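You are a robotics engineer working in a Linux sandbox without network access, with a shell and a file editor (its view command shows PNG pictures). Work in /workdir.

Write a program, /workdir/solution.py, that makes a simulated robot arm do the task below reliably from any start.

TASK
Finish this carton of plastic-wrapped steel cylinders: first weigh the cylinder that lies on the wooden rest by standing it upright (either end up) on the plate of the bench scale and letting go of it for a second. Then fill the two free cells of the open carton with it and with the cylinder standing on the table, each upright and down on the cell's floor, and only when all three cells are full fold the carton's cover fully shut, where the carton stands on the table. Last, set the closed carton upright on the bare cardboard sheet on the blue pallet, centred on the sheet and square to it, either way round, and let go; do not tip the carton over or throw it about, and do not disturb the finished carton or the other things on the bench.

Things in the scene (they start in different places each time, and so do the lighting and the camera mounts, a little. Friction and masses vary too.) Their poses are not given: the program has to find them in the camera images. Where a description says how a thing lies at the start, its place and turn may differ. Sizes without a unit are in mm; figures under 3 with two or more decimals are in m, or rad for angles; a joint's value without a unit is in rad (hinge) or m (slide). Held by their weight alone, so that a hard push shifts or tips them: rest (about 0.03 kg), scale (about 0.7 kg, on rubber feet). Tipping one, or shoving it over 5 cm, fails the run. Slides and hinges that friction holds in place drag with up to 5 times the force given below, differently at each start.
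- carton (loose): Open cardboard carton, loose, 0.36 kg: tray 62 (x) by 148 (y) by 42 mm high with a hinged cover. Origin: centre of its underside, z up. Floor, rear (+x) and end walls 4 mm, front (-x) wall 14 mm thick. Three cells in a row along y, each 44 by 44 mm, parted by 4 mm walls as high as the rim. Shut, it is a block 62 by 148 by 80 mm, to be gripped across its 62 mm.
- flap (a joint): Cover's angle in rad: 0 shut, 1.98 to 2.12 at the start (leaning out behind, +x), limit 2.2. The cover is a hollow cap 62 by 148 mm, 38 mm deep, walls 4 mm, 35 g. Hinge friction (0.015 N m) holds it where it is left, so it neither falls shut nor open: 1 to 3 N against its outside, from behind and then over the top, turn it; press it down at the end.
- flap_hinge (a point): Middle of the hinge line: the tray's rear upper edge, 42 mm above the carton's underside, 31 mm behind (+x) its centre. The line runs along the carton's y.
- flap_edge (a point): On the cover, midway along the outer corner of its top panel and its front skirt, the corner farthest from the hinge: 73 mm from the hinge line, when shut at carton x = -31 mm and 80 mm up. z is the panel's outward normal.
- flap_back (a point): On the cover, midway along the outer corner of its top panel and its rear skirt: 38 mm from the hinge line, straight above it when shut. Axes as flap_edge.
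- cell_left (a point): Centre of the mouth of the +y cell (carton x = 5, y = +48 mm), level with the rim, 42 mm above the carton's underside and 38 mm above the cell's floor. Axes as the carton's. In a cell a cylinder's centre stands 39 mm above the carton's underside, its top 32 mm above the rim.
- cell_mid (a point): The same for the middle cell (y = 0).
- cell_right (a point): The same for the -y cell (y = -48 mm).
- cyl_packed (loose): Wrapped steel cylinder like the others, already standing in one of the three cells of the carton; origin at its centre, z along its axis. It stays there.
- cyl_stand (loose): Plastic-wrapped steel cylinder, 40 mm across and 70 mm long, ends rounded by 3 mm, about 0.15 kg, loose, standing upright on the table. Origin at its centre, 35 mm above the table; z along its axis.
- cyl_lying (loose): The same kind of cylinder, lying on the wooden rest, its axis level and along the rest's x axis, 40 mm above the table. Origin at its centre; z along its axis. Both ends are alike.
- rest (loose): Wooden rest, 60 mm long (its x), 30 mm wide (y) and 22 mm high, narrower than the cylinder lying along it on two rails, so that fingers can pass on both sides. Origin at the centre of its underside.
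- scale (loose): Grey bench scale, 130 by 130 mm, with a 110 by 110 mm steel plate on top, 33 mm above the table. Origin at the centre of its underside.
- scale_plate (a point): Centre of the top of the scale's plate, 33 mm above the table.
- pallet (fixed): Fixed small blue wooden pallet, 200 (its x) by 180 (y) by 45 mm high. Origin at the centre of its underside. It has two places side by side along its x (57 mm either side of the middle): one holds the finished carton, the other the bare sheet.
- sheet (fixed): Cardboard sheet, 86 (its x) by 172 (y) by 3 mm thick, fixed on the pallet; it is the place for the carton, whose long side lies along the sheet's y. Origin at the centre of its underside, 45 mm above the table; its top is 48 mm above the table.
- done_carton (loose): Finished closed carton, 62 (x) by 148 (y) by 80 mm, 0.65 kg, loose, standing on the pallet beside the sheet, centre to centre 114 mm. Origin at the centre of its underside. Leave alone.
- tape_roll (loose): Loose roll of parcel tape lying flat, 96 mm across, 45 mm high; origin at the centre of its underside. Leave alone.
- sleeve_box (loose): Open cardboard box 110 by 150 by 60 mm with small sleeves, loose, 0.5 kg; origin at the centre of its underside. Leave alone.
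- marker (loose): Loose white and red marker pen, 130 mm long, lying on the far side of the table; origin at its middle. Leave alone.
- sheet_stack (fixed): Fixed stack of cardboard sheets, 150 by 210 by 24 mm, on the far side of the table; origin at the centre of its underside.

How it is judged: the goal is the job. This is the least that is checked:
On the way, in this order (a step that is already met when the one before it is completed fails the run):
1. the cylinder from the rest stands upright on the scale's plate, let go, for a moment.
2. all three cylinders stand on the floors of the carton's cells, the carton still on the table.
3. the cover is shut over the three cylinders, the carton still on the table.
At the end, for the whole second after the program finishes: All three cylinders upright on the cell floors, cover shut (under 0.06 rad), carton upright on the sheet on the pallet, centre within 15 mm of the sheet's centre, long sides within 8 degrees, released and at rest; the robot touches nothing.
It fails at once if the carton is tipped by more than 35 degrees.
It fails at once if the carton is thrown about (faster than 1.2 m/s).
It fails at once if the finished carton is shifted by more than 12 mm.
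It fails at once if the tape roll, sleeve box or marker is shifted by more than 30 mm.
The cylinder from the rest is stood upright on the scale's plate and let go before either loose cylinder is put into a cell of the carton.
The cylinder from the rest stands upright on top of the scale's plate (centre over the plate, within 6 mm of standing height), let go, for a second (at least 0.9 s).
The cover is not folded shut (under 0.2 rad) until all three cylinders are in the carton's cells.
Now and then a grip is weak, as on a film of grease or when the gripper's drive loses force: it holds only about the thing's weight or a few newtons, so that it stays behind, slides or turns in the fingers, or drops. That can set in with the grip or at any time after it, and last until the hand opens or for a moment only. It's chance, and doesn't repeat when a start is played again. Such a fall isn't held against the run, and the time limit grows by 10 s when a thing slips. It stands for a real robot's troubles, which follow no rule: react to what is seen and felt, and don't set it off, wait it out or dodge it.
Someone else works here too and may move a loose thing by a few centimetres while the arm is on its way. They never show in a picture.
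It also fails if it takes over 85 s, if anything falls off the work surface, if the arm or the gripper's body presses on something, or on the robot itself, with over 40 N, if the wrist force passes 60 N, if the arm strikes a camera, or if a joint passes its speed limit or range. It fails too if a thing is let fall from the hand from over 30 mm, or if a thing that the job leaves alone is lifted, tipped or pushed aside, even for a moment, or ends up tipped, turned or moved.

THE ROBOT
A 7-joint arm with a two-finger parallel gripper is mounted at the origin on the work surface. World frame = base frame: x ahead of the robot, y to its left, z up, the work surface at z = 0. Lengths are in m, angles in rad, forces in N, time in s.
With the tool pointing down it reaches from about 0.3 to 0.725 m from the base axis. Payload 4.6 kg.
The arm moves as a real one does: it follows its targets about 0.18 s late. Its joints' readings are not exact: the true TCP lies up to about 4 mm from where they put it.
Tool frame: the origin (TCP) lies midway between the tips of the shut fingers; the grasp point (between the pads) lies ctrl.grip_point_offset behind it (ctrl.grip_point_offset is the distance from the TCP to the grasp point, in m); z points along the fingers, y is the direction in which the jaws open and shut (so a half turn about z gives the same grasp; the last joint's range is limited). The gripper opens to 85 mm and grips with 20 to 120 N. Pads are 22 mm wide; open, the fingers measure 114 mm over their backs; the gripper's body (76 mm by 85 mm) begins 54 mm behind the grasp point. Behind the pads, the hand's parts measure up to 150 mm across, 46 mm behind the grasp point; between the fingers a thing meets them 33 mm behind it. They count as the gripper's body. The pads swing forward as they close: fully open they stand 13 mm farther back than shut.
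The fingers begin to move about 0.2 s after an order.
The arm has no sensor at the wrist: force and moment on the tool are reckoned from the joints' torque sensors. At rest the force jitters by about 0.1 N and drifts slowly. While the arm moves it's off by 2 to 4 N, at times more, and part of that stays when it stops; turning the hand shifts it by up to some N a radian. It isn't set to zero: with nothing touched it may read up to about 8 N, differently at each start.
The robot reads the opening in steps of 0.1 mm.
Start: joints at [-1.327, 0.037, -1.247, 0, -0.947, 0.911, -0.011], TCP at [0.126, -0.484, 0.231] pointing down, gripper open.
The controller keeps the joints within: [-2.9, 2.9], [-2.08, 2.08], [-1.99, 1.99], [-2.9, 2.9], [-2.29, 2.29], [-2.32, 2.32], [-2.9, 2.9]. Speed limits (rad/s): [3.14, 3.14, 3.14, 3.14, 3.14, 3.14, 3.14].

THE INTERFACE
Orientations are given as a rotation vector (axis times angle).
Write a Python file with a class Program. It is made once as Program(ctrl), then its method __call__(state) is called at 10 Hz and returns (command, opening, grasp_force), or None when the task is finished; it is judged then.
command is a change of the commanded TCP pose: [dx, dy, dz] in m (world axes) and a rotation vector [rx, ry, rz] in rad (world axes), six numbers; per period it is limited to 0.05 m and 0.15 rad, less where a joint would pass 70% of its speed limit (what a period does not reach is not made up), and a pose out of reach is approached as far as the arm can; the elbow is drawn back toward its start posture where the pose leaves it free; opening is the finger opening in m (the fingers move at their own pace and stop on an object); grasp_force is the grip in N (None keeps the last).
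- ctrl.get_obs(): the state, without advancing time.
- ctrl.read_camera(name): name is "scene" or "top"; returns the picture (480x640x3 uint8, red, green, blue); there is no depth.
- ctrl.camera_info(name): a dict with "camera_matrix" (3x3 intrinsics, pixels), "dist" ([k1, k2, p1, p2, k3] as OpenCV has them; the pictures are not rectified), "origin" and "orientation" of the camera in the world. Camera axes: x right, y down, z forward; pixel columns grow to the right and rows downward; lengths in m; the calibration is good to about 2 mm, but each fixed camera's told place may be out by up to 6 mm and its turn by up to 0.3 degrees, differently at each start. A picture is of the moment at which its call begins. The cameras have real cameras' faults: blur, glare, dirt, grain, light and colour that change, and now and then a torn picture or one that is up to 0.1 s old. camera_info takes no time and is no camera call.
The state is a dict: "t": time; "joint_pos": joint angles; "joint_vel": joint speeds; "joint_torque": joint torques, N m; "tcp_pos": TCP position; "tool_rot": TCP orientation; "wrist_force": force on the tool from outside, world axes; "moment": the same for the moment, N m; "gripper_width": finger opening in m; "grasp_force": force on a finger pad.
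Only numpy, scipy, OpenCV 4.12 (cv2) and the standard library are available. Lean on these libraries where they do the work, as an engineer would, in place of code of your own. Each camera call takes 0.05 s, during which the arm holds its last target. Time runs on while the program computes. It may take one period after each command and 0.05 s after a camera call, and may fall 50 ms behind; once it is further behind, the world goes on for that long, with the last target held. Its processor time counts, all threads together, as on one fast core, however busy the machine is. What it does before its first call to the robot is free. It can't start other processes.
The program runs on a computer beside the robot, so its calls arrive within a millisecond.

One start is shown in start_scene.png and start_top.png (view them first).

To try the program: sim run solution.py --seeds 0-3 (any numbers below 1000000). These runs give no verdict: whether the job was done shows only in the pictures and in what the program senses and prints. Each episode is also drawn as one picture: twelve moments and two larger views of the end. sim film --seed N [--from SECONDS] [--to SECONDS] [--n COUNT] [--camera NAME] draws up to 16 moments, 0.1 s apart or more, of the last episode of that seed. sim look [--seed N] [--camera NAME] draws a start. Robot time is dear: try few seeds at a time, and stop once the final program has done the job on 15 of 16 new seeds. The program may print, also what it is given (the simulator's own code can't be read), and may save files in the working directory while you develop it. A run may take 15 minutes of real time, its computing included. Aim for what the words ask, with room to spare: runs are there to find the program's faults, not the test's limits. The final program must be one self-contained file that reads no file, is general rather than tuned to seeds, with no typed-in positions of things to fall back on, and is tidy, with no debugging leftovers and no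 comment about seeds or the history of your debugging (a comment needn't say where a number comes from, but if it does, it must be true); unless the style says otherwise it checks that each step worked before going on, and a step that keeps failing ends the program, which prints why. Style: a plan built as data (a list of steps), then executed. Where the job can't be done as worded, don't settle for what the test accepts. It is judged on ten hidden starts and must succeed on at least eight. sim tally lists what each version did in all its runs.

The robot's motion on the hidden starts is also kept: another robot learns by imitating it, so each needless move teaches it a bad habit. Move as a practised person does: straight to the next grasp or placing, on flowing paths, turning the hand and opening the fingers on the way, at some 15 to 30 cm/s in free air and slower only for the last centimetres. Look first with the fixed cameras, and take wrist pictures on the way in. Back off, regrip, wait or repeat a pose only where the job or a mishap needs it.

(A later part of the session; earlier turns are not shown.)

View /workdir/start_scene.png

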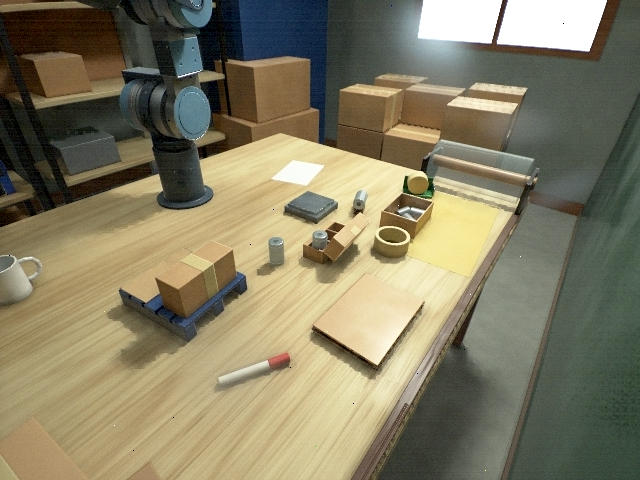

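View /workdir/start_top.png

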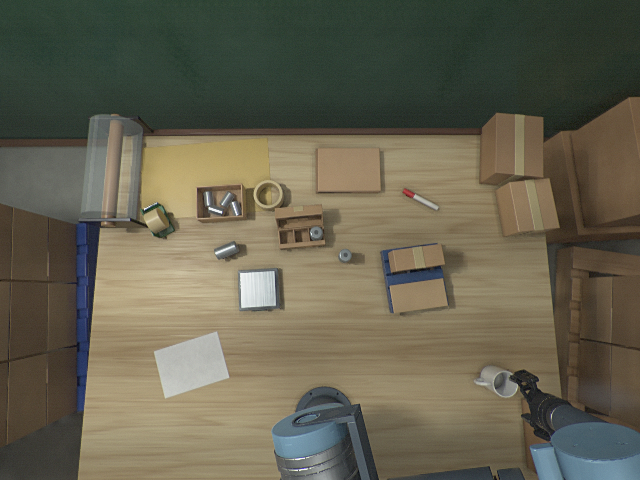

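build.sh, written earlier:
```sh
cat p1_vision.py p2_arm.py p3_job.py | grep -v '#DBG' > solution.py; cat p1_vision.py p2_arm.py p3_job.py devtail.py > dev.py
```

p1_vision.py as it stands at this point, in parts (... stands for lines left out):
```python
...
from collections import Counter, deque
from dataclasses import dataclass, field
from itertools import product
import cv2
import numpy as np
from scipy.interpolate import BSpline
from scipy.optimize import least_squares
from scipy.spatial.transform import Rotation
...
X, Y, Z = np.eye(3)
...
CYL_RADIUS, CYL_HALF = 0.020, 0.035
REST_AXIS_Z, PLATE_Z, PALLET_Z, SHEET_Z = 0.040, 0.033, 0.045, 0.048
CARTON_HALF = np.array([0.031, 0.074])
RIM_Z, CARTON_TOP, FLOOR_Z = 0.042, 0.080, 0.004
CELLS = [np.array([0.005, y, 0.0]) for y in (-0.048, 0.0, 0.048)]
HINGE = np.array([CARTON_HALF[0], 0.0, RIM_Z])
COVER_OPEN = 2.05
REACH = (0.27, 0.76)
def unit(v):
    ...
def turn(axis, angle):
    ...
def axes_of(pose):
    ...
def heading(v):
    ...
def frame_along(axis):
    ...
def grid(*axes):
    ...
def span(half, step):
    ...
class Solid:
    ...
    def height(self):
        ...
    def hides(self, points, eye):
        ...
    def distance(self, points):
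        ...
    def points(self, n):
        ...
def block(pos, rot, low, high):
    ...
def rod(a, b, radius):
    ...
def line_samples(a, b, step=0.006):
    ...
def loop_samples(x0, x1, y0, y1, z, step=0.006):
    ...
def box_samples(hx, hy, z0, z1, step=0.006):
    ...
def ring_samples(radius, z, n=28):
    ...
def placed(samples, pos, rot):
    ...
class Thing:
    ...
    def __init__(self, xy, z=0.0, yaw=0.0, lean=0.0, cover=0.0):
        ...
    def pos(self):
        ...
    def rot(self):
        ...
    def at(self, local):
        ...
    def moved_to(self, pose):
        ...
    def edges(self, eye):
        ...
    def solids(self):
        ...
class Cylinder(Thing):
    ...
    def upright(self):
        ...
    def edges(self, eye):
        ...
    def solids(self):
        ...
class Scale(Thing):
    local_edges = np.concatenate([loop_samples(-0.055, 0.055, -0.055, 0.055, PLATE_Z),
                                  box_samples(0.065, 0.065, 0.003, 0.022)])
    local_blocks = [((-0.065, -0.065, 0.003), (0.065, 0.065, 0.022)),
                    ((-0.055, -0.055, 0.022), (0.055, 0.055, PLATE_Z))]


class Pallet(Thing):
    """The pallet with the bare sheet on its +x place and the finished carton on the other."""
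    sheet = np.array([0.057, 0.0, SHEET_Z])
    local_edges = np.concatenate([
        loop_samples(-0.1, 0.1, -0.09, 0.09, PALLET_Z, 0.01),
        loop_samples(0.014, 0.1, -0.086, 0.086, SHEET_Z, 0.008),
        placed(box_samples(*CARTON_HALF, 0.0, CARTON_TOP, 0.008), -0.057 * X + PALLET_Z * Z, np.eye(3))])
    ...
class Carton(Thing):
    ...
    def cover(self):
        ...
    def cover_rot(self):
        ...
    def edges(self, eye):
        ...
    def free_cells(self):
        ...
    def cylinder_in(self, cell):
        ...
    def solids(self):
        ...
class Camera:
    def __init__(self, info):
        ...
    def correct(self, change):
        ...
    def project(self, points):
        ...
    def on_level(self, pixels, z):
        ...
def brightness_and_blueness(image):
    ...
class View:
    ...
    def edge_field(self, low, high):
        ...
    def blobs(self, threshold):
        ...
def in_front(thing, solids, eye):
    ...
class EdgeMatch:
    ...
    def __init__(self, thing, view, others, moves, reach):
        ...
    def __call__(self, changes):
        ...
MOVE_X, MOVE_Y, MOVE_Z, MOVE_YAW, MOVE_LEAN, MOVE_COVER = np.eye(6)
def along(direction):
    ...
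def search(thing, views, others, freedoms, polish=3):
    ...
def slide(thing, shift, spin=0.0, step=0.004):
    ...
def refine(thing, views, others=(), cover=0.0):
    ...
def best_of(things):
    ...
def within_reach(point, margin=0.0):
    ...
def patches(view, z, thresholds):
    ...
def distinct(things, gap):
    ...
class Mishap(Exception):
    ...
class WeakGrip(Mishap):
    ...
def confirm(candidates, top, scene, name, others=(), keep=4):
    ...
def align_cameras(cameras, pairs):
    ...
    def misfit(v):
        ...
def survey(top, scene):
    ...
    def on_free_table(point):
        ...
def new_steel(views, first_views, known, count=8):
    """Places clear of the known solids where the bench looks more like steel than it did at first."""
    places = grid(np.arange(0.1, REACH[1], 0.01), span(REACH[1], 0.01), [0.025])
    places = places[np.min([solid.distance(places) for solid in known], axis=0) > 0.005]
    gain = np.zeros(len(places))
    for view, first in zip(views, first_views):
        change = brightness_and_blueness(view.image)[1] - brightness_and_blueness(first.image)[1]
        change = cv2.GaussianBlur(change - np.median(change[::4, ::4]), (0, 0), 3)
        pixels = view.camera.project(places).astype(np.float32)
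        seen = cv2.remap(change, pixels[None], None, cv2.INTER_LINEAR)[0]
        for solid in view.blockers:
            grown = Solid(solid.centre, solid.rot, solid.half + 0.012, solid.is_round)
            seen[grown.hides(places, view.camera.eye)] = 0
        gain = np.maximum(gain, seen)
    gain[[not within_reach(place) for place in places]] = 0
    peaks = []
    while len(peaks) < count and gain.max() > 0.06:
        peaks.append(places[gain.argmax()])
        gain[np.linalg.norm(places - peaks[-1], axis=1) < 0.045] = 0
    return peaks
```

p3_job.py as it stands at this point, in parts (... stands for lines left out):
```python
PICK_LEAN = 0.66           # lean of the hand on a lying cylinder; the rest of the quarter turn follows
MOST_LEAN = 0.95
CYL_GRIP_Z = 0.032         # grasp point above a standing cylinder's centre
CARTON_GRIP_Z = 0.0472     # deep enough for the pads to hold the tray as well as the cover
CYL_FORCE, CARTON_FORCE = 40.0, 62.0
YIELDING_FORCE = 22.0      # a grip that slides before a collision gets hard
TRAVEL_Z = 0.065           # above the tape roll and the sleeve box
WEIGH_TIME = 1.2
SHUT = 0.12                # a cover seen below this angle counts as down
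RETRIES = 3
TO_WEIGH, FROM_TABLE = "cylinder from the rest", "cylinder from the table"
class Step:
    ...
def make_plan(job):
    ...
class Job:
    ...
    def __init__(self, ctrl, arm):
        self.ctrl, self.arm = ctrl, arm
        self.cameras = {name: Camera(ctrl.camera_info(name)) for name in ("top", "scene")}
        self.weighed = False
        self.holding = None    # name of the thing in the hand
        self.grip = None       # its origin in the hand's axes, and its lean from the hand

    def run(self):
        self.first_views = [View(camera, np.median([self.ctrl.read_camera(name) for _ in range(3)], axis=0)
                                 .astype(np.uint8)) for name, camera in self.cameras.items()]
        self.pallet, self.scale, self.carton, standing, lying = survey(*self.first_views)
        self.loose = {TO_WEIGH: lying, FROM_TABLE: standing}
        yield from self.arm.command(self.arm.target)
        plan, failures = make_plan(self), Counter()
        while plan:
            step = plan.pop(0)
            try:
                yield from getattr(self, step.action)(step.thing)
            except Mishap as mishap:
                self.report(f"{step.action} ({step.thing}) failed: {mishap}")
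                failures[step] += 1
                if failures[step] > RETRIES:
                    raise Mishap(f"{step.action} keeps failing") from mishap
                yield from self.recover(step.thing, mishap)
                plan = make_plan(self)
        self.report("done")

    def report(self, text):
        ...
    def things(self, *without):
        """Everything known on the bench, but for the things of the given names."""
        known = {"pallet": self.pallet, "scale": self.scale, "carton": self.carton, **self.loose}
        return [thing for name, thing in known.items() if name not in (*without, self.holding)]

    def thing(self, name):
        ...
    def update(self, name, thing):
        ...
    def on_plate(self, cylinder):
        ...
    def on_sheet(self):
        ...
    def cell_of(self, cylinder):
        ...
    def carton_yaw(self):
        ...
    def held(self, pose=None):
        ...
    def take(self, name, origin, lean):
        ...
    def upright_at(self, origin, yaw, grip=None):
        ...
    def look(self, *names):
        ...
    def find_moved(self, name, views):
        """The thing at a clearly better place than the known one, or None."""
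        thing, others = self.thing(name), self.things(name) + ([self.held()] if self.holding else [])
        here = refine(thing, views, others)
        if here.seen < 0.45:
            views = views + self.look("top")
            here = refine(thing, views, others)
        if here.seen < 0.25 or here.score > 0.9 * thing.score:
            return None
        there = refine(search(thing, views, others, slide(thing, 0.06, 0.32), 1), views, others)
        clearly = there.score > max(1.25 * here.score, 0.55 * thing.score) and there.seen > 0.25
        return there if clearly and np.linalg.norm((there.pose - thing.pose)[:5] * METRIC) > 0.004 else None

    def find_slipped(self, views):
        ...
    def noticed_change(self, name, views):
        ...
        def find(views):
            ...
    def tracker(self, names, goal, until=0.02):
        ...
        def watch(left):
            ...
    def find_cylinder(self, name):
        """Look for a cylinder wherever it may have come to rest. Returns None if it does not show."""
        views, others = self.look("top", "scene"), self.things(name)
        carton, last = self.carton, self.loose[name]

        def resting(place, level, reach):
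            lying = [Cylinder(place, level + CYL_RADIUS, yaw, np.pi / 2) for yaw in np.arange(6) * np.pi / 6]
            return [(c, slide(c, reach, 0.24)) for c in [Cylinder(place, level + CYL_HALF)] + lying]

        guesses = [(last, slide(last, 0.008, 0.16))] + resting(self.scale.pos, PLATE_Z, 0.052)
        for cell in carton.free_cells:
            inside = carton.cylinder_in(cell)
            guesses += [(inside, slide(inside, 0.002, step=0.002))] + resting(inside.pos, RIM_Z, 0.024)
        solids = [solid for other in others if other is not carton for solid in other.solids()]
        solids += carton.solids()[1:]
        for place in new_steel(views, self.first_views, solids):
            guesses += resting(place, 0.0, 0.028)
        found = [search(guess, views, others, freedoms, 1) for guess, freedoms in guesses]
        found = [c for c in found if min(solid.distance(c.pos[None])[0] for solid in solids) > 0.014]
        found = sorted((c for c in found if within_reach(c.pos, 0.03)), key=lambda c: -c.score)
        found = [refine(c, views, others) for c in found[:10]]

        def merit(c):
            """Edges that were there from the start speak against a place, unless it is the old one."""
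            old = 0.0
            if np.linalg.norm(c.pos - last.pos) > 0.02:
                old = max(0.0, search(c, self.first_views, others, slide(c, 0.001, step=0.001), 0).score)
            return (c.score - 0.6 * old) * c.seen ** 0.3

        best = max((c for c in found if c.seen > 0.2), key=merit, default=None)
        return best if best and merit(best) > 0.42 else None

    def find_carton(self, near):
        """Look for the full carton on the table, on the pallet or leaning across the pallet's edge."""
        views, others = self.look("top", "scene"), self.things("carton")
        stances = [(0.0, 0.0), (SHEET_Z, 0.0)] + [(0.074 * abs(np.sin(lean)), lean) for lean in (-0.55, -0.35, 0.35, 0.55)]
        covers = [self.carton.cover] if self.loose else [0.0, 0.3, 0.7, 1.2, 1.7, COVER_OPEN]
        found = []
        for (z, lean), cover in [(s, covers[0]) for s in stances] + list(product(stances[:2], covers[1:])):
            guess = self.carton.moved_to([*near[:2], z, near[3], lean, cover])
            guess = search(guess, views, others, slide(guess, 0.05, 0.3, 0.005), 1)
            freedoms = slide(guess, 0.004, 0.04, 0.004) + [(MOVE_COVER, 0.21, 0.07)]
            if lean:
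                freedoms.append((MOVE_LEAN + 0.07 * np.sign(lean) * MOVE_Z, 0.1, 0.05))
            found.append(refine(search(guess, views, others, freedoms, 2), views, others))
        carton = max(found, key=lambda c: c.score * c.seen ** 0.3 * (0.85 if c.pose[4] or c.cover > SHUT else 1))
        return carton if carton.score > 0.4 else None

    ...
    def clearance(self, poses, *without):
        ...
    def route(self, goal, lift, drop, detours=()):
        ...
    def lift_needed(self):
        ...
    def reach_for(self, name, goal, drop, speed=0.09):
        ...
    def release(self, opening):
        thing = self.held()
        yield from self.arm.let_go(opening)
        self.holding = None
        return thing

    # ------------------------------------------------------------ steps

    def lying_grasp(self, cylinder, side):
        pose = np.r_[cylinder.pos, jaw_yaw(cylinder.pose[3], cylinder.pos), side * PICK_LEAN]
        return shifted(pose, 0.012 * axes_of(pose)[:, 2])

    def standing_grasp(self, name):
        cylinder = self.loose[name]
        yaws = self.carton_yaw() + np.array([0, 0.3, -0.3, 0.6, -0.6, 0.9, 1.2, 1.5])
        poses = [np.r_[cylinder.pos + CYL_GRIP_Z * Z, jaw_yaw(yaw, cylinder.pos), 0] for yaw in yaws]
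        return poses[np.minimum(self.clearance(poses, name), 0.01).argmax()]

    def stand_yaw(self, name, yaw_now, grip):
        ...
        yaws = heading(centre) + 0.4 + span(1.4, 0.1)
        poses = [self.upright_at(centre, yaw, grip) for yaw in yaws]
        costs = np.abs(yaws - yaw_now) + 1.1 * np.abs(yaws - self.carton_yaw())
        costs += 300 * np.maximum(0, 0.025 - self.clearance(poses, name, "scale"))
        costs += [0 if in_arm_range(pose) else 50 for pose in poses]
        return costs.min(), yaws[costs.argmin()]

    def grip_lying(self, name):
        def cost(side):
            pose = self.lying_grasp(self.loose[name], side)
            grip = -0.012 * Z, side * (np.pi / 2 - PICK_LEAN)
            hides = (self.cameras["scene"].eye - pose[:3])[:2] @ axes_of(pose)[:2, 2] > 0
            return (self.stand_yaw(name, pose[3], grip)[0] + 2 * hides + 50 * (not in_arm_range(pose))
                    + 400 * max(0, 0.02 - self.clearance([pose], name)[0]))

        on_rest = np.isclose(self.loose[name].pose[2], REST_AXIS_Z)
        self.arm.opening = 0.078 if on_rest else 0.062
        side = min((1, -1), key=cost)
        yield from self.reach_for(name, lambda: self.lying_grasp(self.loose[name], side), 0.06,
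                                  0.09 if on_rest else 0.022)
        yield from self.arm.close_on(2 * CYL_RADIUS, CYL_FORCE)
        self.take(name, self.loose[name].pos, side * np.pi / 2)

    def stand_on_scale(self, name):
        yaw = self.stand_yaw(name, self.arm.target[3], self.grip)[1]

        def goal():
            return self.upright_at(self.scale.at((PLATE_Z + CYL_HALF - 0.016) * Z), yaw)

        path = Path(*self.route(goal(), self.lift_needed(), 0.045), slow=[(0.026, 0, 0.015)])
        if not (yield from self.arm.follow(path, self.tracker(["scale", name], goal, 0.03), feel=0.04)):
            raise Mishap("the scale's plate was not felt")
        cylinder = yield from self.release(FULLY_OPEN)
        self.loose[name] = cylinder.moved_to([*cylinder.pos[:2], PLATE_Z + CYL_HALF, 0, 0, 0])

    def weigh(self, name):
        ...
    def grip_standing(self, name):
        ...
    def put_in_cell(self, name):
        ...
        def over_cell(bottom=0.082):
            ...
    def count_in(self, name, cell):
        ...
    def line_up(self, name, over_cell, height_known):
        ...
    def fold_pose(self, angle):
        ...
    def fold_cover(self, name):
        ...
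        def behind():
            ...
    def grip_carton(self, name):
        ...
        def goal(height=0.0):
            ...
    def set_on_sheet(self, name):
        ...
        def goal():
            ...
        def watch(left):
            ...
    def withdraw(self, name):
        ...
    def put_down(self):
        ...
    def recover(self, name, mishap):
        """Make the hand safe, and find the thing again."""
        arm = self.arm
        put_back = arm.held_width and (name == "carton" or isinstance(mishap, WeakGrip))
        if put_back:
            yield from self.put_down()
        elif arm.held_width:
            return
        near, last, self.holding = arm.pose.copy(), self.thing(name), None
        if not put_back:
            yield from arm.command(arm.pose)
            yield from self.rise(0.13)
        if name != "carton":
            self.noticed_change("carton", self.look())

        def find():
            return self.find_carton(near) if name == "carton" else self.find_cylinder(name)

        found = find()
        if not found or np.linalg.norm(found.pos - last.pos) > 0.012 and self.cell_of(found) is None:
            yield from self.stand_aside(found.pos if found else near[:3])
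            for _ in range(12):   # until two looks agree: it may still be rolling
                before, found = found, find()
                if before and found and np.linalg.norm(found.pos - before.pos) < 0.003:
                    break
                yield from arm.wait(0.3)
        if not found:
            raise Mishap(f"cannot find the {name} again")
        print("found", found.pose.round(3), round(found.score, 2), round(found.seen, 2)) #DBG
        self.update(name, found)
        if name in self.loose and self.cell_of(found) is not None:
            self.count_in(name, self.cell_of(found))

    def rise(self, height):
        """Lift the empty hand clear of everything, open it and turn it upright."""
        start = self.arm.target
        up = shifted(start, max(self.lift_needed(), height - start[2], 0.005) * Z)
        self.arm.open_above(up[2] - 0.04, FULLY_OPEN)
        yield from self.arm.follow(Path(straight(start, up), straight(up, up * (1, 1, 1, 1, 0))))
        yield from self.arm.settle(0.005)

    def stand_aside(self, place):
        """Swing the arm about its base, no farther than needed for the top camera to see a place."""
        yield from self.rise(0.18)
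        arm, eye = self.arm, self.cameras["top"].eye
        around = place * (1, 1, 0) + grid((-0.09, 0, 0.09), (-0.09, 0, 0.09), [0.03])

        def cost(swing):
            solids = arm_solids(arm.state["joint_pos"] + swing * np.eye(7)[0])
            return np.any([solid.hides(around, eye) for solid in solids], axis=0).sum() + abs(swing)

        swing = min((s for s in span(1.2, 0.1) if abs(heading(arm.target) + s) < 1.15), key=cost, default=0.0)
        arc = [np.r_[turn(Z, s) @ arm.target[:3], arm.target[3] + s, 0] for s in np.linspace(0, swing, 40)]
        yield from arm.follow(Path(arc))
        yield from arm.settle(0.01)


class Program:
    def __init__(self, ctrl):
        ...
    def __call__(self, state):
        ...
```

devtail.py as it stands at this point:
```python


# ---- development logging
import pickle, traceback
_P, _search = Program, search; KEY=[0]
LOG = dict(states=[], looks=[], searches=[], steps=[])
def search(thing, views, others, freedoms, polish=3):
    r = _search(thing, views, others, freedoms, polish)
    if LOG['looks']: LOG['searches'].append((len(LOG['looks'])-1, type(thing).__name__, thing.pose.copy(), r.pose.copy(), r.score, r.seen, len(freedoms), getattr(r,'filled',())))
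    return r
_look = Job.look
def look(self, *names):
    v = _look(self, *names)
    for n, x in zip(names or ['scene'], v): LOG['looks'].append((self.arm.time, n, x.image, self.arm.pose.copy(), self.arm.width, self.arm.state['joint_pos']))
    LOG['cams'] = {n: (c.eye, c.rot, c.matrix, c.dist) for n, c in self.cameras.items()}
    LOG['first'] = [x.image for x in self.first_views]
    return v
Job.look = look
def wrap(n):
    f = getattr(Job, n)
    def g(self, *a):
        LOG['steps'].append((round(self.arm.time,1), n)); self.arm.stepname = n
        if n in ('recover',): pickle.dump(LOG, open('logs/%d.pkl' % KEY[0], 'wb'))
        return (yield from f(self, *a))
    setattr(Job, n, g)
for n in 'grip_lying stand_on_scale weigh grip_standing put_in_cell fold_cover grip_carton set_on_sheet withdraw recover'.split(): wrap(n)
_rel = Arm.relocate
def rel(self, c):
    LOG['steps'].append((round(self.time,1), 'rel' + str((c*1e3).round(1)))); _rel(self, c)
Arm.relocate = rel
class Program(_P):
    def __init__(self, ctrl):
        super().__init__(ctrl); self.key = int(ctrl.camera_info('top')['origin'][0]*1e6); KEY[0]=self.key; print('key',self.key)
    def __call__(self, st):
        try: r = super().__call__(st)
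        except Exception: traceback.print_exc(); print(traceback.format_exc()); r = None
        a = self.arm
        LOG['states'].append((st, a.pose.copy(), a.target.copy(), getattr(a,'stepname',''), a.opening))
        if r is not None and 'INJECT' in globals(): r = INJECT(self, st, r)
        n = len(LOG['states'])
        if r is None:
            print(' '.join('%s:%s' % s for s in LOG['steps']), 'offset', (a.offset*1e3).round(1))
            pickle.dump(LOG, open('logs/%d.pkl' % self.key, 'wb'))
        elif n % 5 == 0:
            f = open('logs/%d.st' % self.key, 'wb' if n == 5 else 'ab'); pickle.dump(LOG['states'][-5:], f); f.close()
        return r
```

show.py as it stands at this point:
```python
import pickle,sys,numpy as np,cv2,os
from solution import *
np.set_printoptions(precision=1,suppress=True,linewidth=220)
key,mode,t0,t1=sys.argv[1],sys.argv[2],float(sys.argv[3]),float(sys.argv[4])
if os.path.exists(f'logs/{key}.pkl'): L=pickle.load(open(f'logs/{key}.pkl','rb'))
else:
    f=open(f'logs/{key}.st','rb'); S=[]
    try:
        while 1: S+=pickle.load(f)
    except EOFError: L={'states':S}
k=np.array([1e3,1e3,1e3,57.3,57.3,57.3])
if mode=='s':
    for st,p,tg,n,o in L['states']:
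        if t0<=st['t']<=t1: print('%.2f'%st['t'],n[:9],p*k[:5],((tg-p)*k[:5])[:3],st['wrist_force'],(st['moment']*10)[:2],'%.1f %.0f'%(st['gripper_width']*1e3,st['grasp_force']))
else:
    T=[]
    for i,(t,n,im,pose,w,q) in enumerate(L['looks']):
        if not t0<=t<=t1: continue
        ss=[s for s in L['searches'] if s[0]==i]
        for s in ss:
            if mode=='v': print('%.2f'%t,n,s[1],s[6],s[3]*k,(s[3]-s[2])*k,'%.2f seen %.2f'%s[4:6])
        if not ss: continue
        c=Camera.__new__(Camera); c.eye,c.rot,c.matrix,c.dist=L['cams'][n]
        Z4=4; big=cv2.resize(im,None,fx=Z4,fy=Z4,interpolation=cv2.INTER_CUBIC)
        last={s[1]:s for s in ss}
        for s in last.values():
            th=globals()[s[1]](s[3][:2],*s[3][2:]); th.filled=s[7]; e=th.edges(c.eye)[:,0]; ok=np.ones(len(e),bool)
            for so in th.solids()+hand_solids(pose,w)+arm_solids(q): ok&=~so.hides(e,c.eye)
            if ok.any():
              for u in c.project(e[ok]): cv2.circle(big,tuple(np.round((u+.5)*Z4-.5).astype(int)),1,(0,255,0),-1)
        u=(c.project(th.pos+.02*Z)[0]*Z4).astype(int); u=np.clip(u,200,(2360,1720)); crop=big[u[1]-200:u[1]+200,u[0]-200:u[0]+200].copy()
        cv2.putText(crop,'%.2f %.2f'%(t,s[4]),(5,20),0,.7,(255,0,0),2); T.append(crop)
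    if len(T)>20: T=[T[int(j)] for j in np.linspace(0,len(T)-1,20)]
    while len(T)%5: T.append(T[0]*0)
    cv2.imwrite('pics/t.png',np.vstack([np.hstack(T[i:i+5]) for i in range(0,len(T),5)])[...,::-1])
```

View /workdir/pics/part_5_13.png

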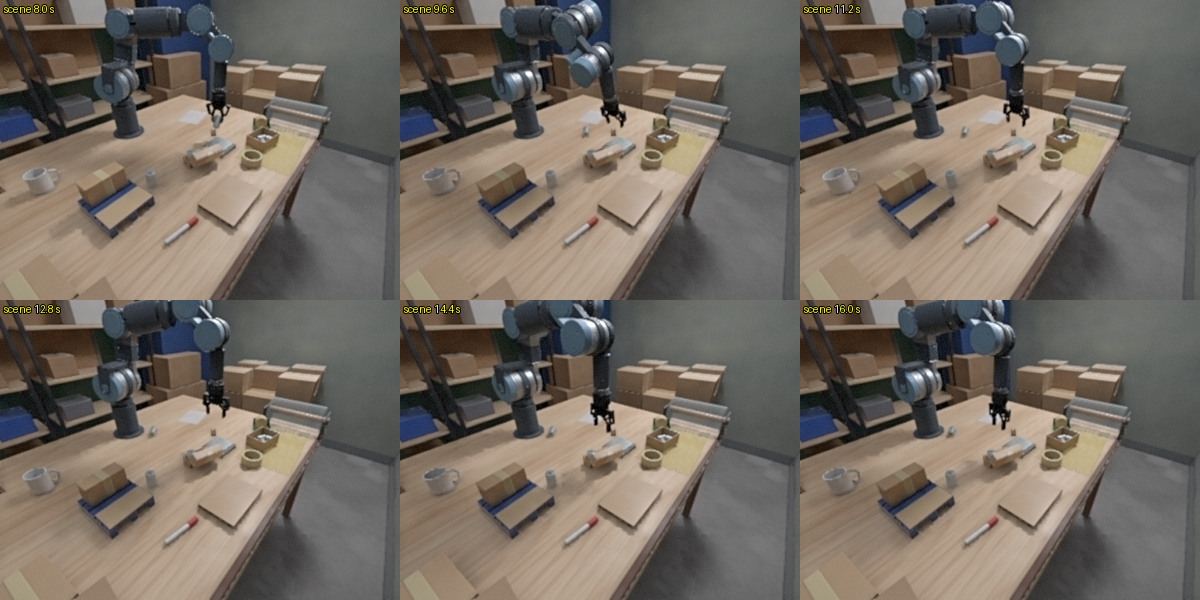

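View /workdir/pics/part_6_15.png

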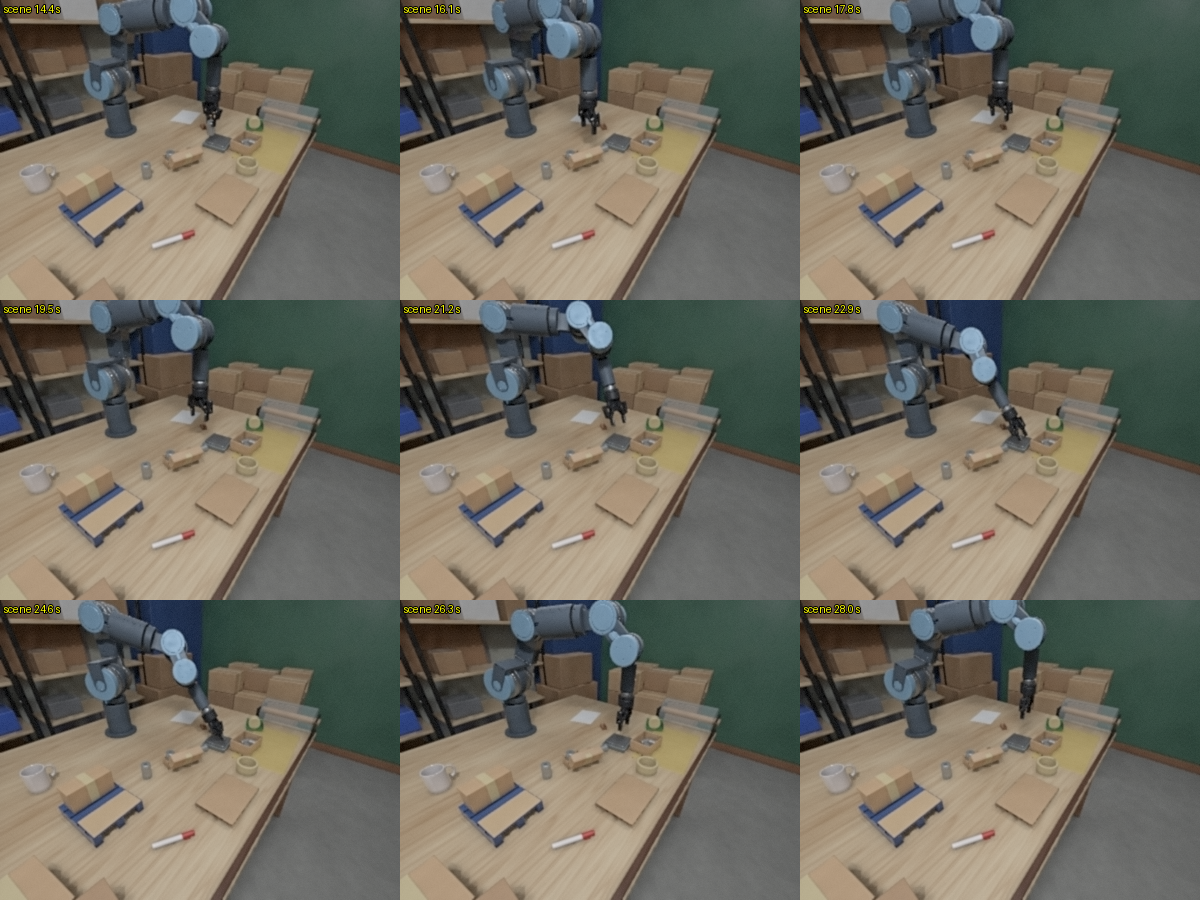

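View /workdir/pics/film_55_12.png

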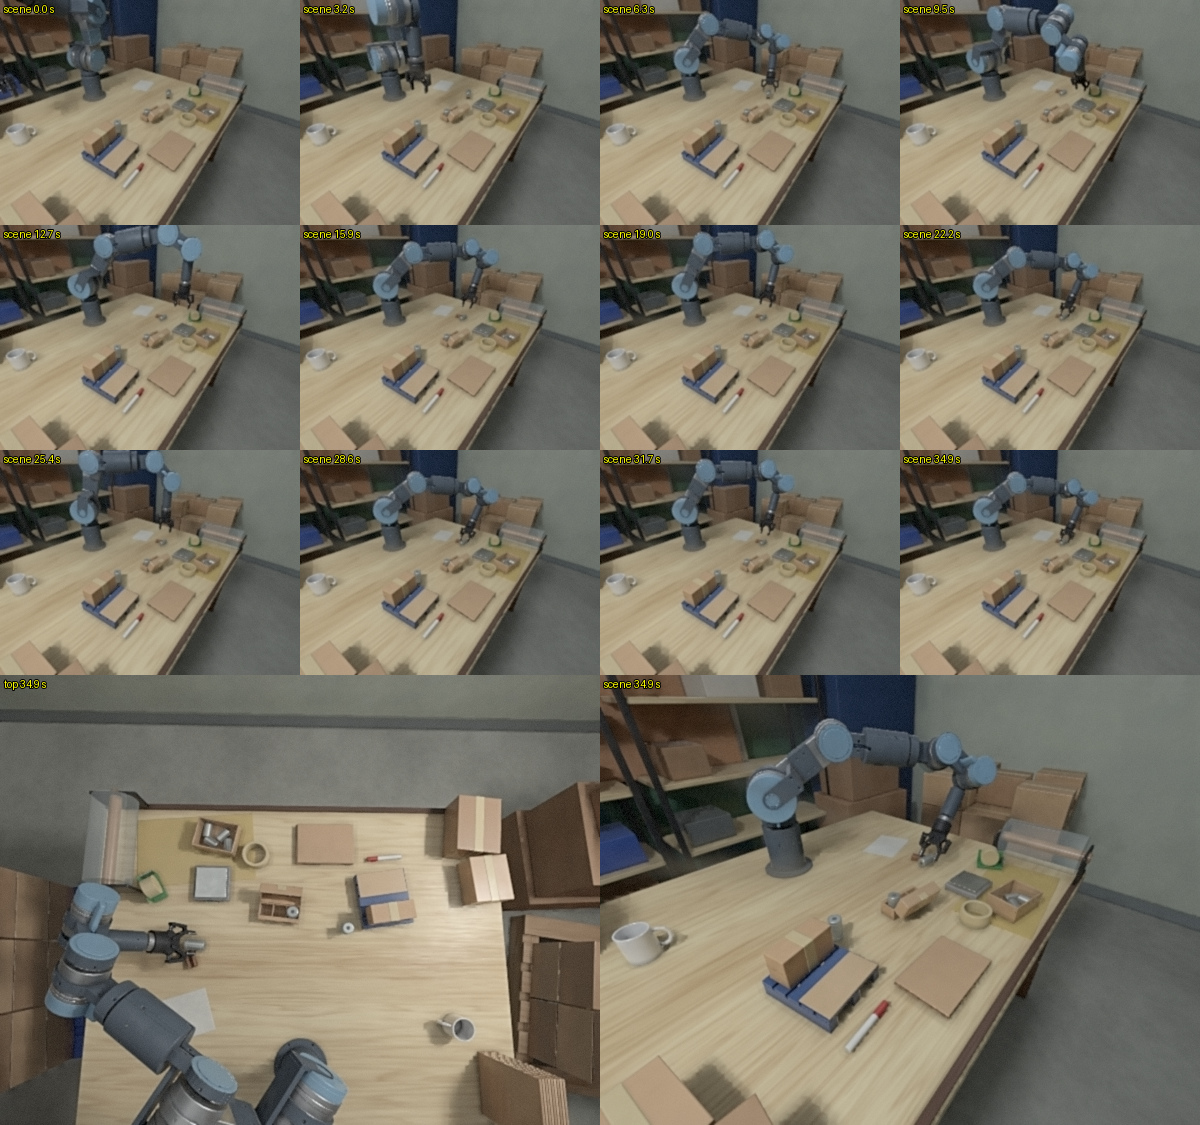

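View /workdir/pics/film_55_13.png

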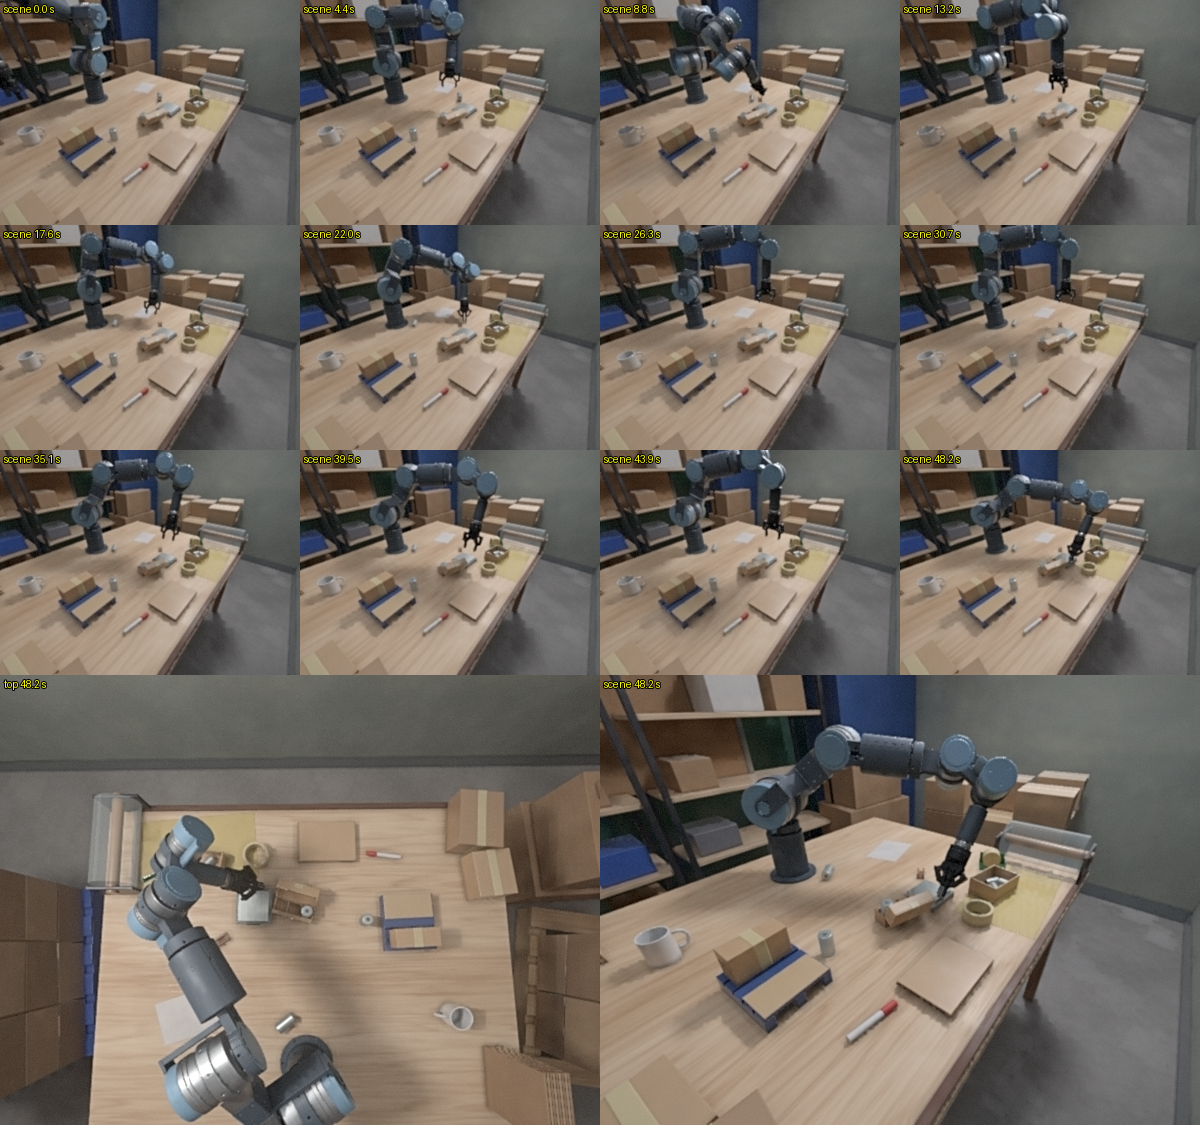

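```bash
cd /workdir; cat > ed.py <<'E'
def sub(s,a,b):
    assert a in s, a
    return s.replace(a,b)
def between(s,a,b,new):
    i=s.index(a); j=s.index(b,i); return s[:i]+new+s[j:]
E
python3 - <<'E'
from ed import *
s=open('p1_vision.py').read()
s=sub(s,'''class Pallet(Thing):''','''class Rest(Thing):
    local_blocks = [((-0.015, -0.03, 0.0), (0.015, 0.03, 0.022))]


class Pallet(Thing):''')
s=sub(s,"np.arange(0.1, REACH[1], 0.01)","np.arange(0.05, REACH[1], 0.01)")
s=sub(s,"    gain[[not within_reach(place) for place in places]] = 0\n","")
s=sub(s,"places = places[np.min([solid.distance(places) for solid in known], axis=0) > 0.005]","clear = np.min([solid.distance(places) for solid in known], axis=0) > 0.005\n    radius = np.hypot(*places[:, :2].T)\n    places = places[clear & (radius > 0.12) & (radius < REACH[1])]")
open('p1_vision.py','w').write(s)

s=open('p3_job.py').read()
s=sub(s,"        self.weighed = False\n","        self.weighed = False\n        self.failures = Counter()\n")
s=sub(s,"plan, failures = make_plan(self), Counter()","plan = make_plan(self)")
s=sub(s,"failures[step] += 1\n                if failures[step]","self.failures[step] += 1\n                if self.failures[step]")
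s=sub(s,"        self.loose = {TO_WEIGH","        self.first_scale, self.rest = self.scale, Rest(lying.pos, yaw=lying.pose[3])\n        self.loose = {TO_WEIGH")
s=sub(s,'''"carton": self.carton, **self.loose}''','''"carton": self.carton, "rest": self.rest, **self.loose}''')
s=sub(s,"there.score > max(1.25 * here.score, 0.55 * thing.score)","there.score > max(1.25 * here.score, 0.55 * thing.score, 0.5)")
s=sub(s,'''        views, others = self.look("top", "scene"), self.things(name)
        carton, last''','''        views, others = self.look("top", "scene"), self.things(name, "rest")
        carton, last''')
s=between(s,"        found = sorted((c for c in found if within_reach","    def find_carton",'''        found = [refine(c, views, others) for c in sorted(found, key=lambda c: -c.score)[:10]]

        def merit(c):
            """Edges that were there from the start speak against a place, unless it is the old one."""
            old = 0.0
            if np.linalg.norm(c.pos - last.pos) > 0.02:
                on_scale = np.linalg.norm((c.pos - self.scale.pos)[:2]) < 0.085
                then = c.moved_to(c.pose + on_scale * along(self.first_scale.pos - self.scale.pos))
                old = max(0.0, search(then, self.first_views, [], slide(c, 0.002, step=0.002), 0).score)
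            return (c.score - old) * c.seen ** 0.3

        best = max((c for c in found if c.seen > 0.2), key=merit, default=None)
        print("merit", [(c.pos.round(2).tolist(), round(float(c.score), 2), round(float(merit(c)), 2)) for c in found[:1] + found[4:6] + [best] if c]) #DBG
        return best if best and merit(best) > 0.45 else None

''')
s=between(s,"    def lying_grasp","    def standing_grasp",'''    def lying_grasp(self, name, side, outward):
        """Leaning toward one end of a lying cylinder, and shifted toward it by outward."""
        cylinder = self.loose[name]
        yaw = jaw_yaw(cylinder.pose[3], cylinder.pos)
        pose = np.r_[cylinder.pos + side * outward * turn(Z, yaw)[:, 1], yaw, side * PICK_LEAN]
        return shifted(pose, 0.012 * axes_of(pose)[:, 2])

''')
s=between(s,"    def grip_lying","    def stand_on_scale",'''    def grip_lying(self, name):
        on_rest = np.isclose(self.loose[name].pose[2], REST_AXIS_Z)

        def cost(option):
            side, outward = option
            pose = self.lying_grasp(name, side, outward)
            grip = -0.012 * Z, side * (np.pi / 2 - PICK_LEAN)
            hides = (self.cameras["scene"].eye - pose[:3])[:2] @ axes_of(pose)[:2, 2] > 0
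            room = self.clearance([pose], name, "rest" if on_rest else name)[0]
            return (self.stand_yaw(name, pose[3], grip)[0] + 2 * hides + 50 * outward + 50 * (not in_arm_range(pose))
                    + 400 * max(0, 0.02 - room))

        self.arm.opening = 0.078 if on_rest else 0.058
        options = sorted(product((1, -1), [0.0] if on_rest else [0.0, 0.018]), key=cost)
        side, outward = options[0 if on_rest else self.failures[Step("grip_lying", name)] % len(options)]
        if not in_arm_range(self.lying_grasp(name, side, outward)):
            side, outward = options[0]
        yield from self.reach_for(name, lambda: self.lying_grasp(name, side, outward), 0.06,
                                  0.09 if on_rest else 0.022)
        yield from self.arm.close_on(2 * CYL_RADIUS, CYL_FORCE)
        self.take(name, self.loose[name].pos, side * np.pi / 2)

''')
s=between(s,"            yield from self.stand_aside(found","        if not found:\n            raise",'''            for radius in (0.15, 0.3):
                yield from self.stand_aside(near[:3], radius)
                found = find()
                for _ in range(8 if found else 0):   # until two looks agree: it may still be rolling
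                    yield from arm.wait(0.2)
                    before, found = found, find()
                    if not found or np.linalg.norm(found.pos - before.pos) < 0.003:
                        break
                if found:
                    break
''')
s=sub(s,'''        print("found"''','''        if not within_reach(found.pos):
            raise Mishap(f"the {name} has ended up out of reach")
        print("found"''')
s=sub(s,"def stand_aside(self, place):","def stand_aside(self, place, radius):")
s=sub(s,"to see a place.","to see around a place.")
s=sub(s,"grid((-0.09, 0, 0.09), (-0.09, 0, 0.09), [0.03])","grid(span(radius, radius / 2), span(radius, radius / 2), [0.03])")
s=sub(s,"for s in span(1.2, 0.1) if abs(heading(arm.target) + s) < 1.15","for s in span(2.0, 0.1) if -1.3 < heading(arm.target) + s < 1.1")
open('p3_job.py','w').write(s)
s=open('devtail.py').read()
s=sub(s,"    LOG['cams']","    if len(LOG['looks'])>55: k=len(LOG['looks'])-56; LOG['looks'][k]=LOG['looks'][k][:2]+(None,)+LOG['looks'][k][3:]; LOG['looks'][max(k-1,0)]=LOG['looks'][max(k-1,0)][:2]+(None,)+LOG['looks'][max(k-1,0)][3:]\n    LOG['cams']")
open('devtail.py','w').write(s)
E
sed -i 's/if not ss: continue/if not ss or im is None: continue/' show.py; rm logs/*; sh build.sh
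(cat dev.py inj.py mv.py; echo "FAULTS=[('stand_on_scale',1,1.3,2,.05),('set_on_sheet',1,0.7,2,.07)]") > f1.py
(cat dev.py inj.py; echo "FAULTS=[('put_in_cell',1,0.9,2,.05),('set_on_sheet',1,1.5,2,.07)]") > f2.py
sim run f1.py --seeds 12,16; sim run f2.py --seeds 15,17
```

```text
seed 12: ran (74.54 s, 5.74 s of it while the program computed)
  peaks (forces smoothed over 0.04 s; joint_speed as a share of its limit): {'wrist_N': 33.44, 'joint_speed': 0.43}
  printed:
    key 391787
    4.0 s: the cylinder from the rest has been moved
    INJECT stand_on_scale 8.2
    8.9 s: stand_on_scale (cylinder from the rest) failed: it slipped out of the fingers
    11.1 s: the carton has been moved
    merit [([0.41, 0.38, 0.02], 1.24, 1.2), ([0.53, 0.07, 0.06], 0.8, 0.18), ([0.42, 0.37, 0.02], 0.75, 0.75), ([0.41, 0.38, 0.02], 1.24, 1.2)]
    merit [([0.41, 0.38, 0.02], 1.45, 1.4), ([0.53, 0.07, 0.06], 0.79, 0.16), ([0.41, 0.38, 0.02], 1.0, 0.93), ([0.41, 0.38, 0.02], 1.45, 1.4)]
    merit [([0.41, 0.38, 0.02], 1.46, 1.41), ([0.53, 0.07, 0.06], 0.82, 0.19), ([0.4, 0.38, 0.02], 1.2, 1.14), ([0.41, 0.38, 0.02], 1.46, 1.41)]
    found [ 0.407  0.382  0.02  -0.074  1.571  0.   ] 1.46 1.0
    18.2 s: grip_lying (cylinder from the rest) failed: the fingers came down on something
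    merit [([0.41, 0.38, 0.02], 1.37, 1.37), ([0.12, -0.57, 0.02], 0.71, 0.28), ([0.12, -0.57, 0.02], 0.72, 0.35), ([0.41, 0.38, 0.02], 1.37, 1.37)]
    found [ 0.407  0.382  0.02  -0.048  1.571  0.   ] 1.37 1.0
    23.4 s: grip_lying (cylinder from the rest) failed: the fingers came down on something
    merit [([0.41, 0.38, 0.02], 1.47, 1.47), ([0.41, 0.37, 0.02], 1.04, 1.04), ([0.12, -0.57, 0.02], 0.72, 0.35), ([0.41, 0.38, 0.02], 1.47, 1.47)]
    found [ 0.407  0.382  0.02  -0.071  1.571  0.   ] 1.47 1.0
    28.5 s: grip_lying (cylinder from the rest) failed: the fingers came down on something
    merit [([0.41, 0.38, 0.02], 1.3, 1.3), ([0.12, -0.57, 0.02], 0.71, 0.27), ([0.12, -0.57, 0.02], 0.71, 0.33), ([0.41, 0.38, 0.02], 1.3, 1.3)]
    found [ 0.407  0.382  0.02  -0.063  1.571  0.   ] 1.3 1.0
    hover [0.5 0.4 4.9] 1.14
    bottom 7.0 [-0.1  0.4  5.4]
    44.9 s: the cylinder from the table has been moved
    hover [ 1.3  1.  -0.6] 0.91
    bottom 6.3 [-1.8  0.2  0.1]
    INJECT set_on_sheet 58.3
    58.7 s: set_on_sheet (carton) failed: the grip is weak
    59.0 s: it slipped out of the fingers
    found [ 0.557  0.004  0.    -0.098  0.     0.123] 0.76 1.0
    sheet True 0.0485
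    final [-1.8  1.1  0. ] -0.001 -0.015 0.91 0.9
    73.1 s: done
    1.0:grip_lying 6.9:stand_on_scale 8.9:recover 14.5:grip_lying 18.2:recover 20.1:grip_lying 23.4:recover 25.3:grip_lying 28.5:recover 30.4:grip_lying 34.5:stand_on_scale 38.4:weigh 39.9:rel[2.8 1.8 0. ] 39.9:grip_standing 40.7:rel[ 1.5 -0.2  0. ] 40.7:put_in_cell 42.5:rel[-0.6  2.   0. ] 44.6:grip_standing 47.7:rel[-5.7  0.6  0. ] 47.7:put_in_cell 49.8:rel[1.5 0.7 0. ] 51.7:fold_cover 55.2:rel[0.  0.  0.2] 55.2:grip_carton 57.6:set_on_sheet 58.7:recover 63.4:fold_cover 66.8:rel[-0. -0. -0.] 66.8:grip_carton 69.1:set_on_sheet 72.4:withdraw offset [-0.5  4.9  0.2]
seed 16: ran (60.37 s, 5.77 s of it while the program computed)
  peaks (forces smoothed over 0.04 s; joint_speed as a share of its limit): {'wrist_N': 26.17, 'joint_speed': 0.48}; upsets: ['scale was moved 20 mm at 4.3 s']
  printed:
    key 382803
    3.3 s: the cylinder from the rest has been moved
    7.2 s: the scale has been moved
    INJECT stand_on_scale 7.5
    8.1 s: stand_on_scale (cylinder from the rest) failed: it slipped out of the fingers
    10.3 s: the carton has been moved
    merit [([0.68, 0.13, 0.02], 1.35, 1.16), ([0.68, 0.13, 0.02], 1.35, 1.17), ([0.53, 0.29, 0.05], 0.89, 0.42), ([0.68, 0.13, 0.02], 1.34, 1.17)]
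    merit [([0.68, 0.13, 0.02], 1.47, 1.27), ([0.54, 0.29, 0.05], 0.72, 0.18), ([0.54, 0.29, 0.05], 0.72, 0.19), ([0.68, 0.13, 0.02], 1.46, 1.27)]
    merit [([0.68, 0.13, 0.02], 1.49, 1.31), ([0.54, 0.29, 0.05], 0.76, 0.22), ([0.54, 0.29, 0.05], 0.76, 0.22), ([0.68, 0.13, 0.02], 1.49, 1.31)]
    found [0.677 0.134 0.02  0.071 1.571 0.   ] 1.49 1.0
    19.4 s: stand_on_scale (cylinder from the rest) failed: the grip is weak
    merit [([0.51, 0.29, 0.05], 0.58, 0.2), ([0.53, 0.29, 0.05], 0.71, 0.23), ([0.67, 0.13, 0.02], 0.93, 0.91), ([0.68, 0.13, 0.02], 1.11, 1.07)]
    found [0.676 0.134 0.02  0.106 1.571 0.   ] 1.11 0.88
    slipratio 0.30 0.41 [-0.007  0.225]
    slipratio 0.32 0.42 [-0.002  0.263]
    hover [-0.3 -0.3  3.9] 1.14
    bottom 6.4 [ 0.3 -0.2  0.4]
    33.2 s: the cylinder from the table has been moved
    hover [-0.3 -0.3  2. ] 1.12
    bottom 6.4 [-0.2  0.1 -0.2]
    INJECT set_on_sheet 46.1
    46.3 s: set_on_sheet (carton) failed: the grip is weak
    46.7 s: it slipped out of the fingers
    found [ 0.516 -0.104  0.    -0.183  0.    -0.053] 0.85 1.0
    sheet True 0.0485
    final [0.8 0.3 0. ] -0.003 -0.008 0.68 0.95
    59.0 s: done
    1.0:grip_lying 6.1:stand_on_scale 8.1:recover 13.9:grip_lying 19.2:stand_on_scale 19.4:recover 20.3:grip_lying 22.2:stand_on_scale 26.5:weigh 27.9:rel[-0.7 -1.8  0. ] 27.9:grip_standing 28.7:rel[ 3.2 -0.6  0. ] 28.7:put_in_cell 30.9:rel[-1.6  1.2  0. ] 32.9:grip_standing 35.7:rel[-1.   0.2  0. ] 35.7:put_in_cell 37.5:rel[-1.1  0.6  0. ] 39.4:fold_cover 43.1:rel[0.  0.  0.5] 43.1:grip_carton 45.4:set_on_sheet 46.3:recover 51.0:grip_carton 55.0:set_on_sheet 58.3:withdraw offset [-1.2 -0.4  0.5]
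seed 12 drawn, picture: /workdir/pics/film_59_12.png
seed 16 drawn, picture: /workdir/pics/film_59_16.png
2 run
seed 15: ran (61.43 s, 4.22 s of it while the program computed)
  peaks (forces smoothed over 0.04 s; joint_speed as a share of its limit): {'wrist_N': 24.78, 'joint_speed': 0.48}
  printed:
    key 380726
    INJECT put_in_cell 14.5
    15.2 s: put_in_cell (cylinder from the rest) failed: it slipped out of the fingers
    merit [([0.58, 0.26, 0.05], 0.53, 0.01), ([0.56, -0.22, 0.02], 0.65, 0.65), ([0.52, 0.1, 0.02], 0.56, 0.28), ([0.56, -0.22, 0.02], 0.65, 0.65)]
    merit [([0.52, 0.1, 0.02], 1.31, 1.15), ([0.58, 0.26, 0.05], 0.51, -0.01), ([0.57, 0.19, 0.05], 0.52, -0.04), ([0.52, 0.1, 0.02], 1.3, 1.16)]
    merit [([0.52, 0.1, 0.02], 1.31, 1.14), ([0.57, 0.19, 0.05], 0.53, -0.03), ([0.31, -0.17, 0.02], 0.62, 0.6), ([0.52, 0.1, 0.02], 1.32, 1.16)]
    found [ 0.522  0.104  0.02  -0.298  1.571  0.   ] 1.32 1.0
    hover [-1.8 -1.5 -3.8] 1.15
    bottom 6.6 [-2.6 -0.9 -0. ]
    hover [1.1 1.  0.5] 0.88
    bottom 6.6 [-1.6 -0.2 -0.9]
    INJECT set_on_sheet 48.2
    48.8 s: set_on_sheet (carton) failed: it slipped out of the fingers
    found [ 0.52  -0.224  0.    -0.193  0.     0.088] 0.65 1.0
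    sheet True 0.0484
    final [-1.9 -0.3  0. ] 0.002 0.023 0.78 0.95
    60.0 s: done
    1.1:grip_lying 6.9:stand_on_scale 11.4:weigh 12.8:rel[-1.4  2.5  0. ] 12.8:grip_standing 13.6:rel[ 1.2 -0.4  0. ] 13.6:put_in_cell 15.2:recover 18.6:grip_lying 24.0:stand_on_scale 28.1:weigh 29.5:rel[-2.1  1.1  0. ] 29.5:grip_standing 30.3:rel[ 2.1 -0.8  0. ] 30.3:put_in_cell 32.1:rel[-0.6 -3.1  0. ] 34.0:grip_standing 36.9:rel[-0.5  0.2  0. ] 36.9:put_in_cell 38.8:rel[0.9 1.2 0. ] 40.8:fold_cover 44.3:rel[0.  0.  0.5] 44.3:grip_carton 46.7:set_on_sheet 48.8:recover 52.6:grip_carton 56.4:set_on_sheet 59.3:withdraw offset [-0.3  0.7  0.5]
seed 17: ran (56.93 s, 3.48 s of it while the program computed)
  peaks (forces smoothed over 0.04 s; joint_speed as a share of its limit): {'wrist_N': 23.44, 'joint_speed': 0.49}
  printed:
    key 411320
    INJECT put_in_cell 13.4
    14.0 s: put_in_cell (cylinder from the rest) failed: it slipped out of the fingers
    merit [([0.54, 0.22, 0.02], 1.1, 0.94), ([0.13, -0.56, 0.02], 0.43, -0.02), ([0.23, 0.27, 0.02], 0.48, 0.48), ([0.54, 0.22, 0.02], 1.1, 0.94)]
    merit [([0.53, 0.23, 0.02], 1.36, 1.36), ([0.13, -0.55, 0.02], 0.52, 0.04), ([0.53, 0.23, 0.02], 1.06, 1.06), ([0.53, 0.23, 0.02], 1.36, 1.36)]
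    merit [([0.53, 0.23, 0.02], 1.37, 1.37), ([0.53, 0.24, 0.02], 0.64, 0.63), ([0.13, -0.56, 0.02], 0.46, 0.01), ([0.53, 0.23, 0.02], 1.37, 1.37)]
    found [0.529 0.23  0.02  2.473 1.571 0.   ] 1.37 1.0
    29.2 s: put_in_cell (cylinder from the rest) failed: the grip is weak
    merit [([0.51, 0.34, 0.07], 0.7, 0.68), ([0.5, 0.07, 0.06], 0.6, 0.1), ([0.53, 0.29, 0.05], 0.59, -0.07), ([0.51, 0.34, 0.07], 0.7, 0.68)]
    found [0.51  0.343 0.068 0.    0.    0.   ] 0.7 0.91
    hover [-1.  -0.8  0.6] 1.06
    bottom 6.6 [ 0.5  0.7 -1.6]
    hover [ 0.7  0.6 -0.3] 0.87
    bottom 6.6 [ 0.1 -0.1 -0.2]
    47.6 s: set_on_sheet (carton) failed: the grip is weak
    found [0.498 0.055 0.    0.04  0.    0.018] 0.66 0.68
    sheet True 0.0484
    final [2.5 1.2 0. ] 0.003 -0.032 0.67 0.83
    55.4 s: done
    0.9:grip_lying 6.3:stand_on_scale 10.3:weigh 11.7:rel[-2.1  1.1  0. ] 11.7:grip_standing 12.5:rel[1.7 0.  0. ] 12.5:put_in_cell 14.0:recover 17.6:grip_lying 22.6:stand_on_scale 26.9:weigh 28.3:rel[-1.7  0.7  0. ] 28.3:grip_standing 29.1:rel[1. 0. 0.] 29.1:put_in_cell 29.2:recover 29.6:grip_standing 31.2:rel[0. 0. 0.] 31.2:put_in_cell 33.1:rel[-1.2 -0.4  0. ] 35.0:grip_standing 37.8:rel[-0.7 -0.   0. ] 37.8:put_in_cell 39.6:rel[0.8 0.4 0. ] 41.6:fold_cover 45.0:rel[0.  0.  0.3] 45.0:grip_carton 47.4:set_on_sheet 47.6:recover 48.5:grip_carton 51.3:set_on_sheet 54.7:withdraw offset [-2.3  1.8  0.3]
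seed 15 drawn, picture: /workdir/pics/film_61_15.png
seed 17 drawn, picture: /workdir/pics/film_61_17.png
2 run
```

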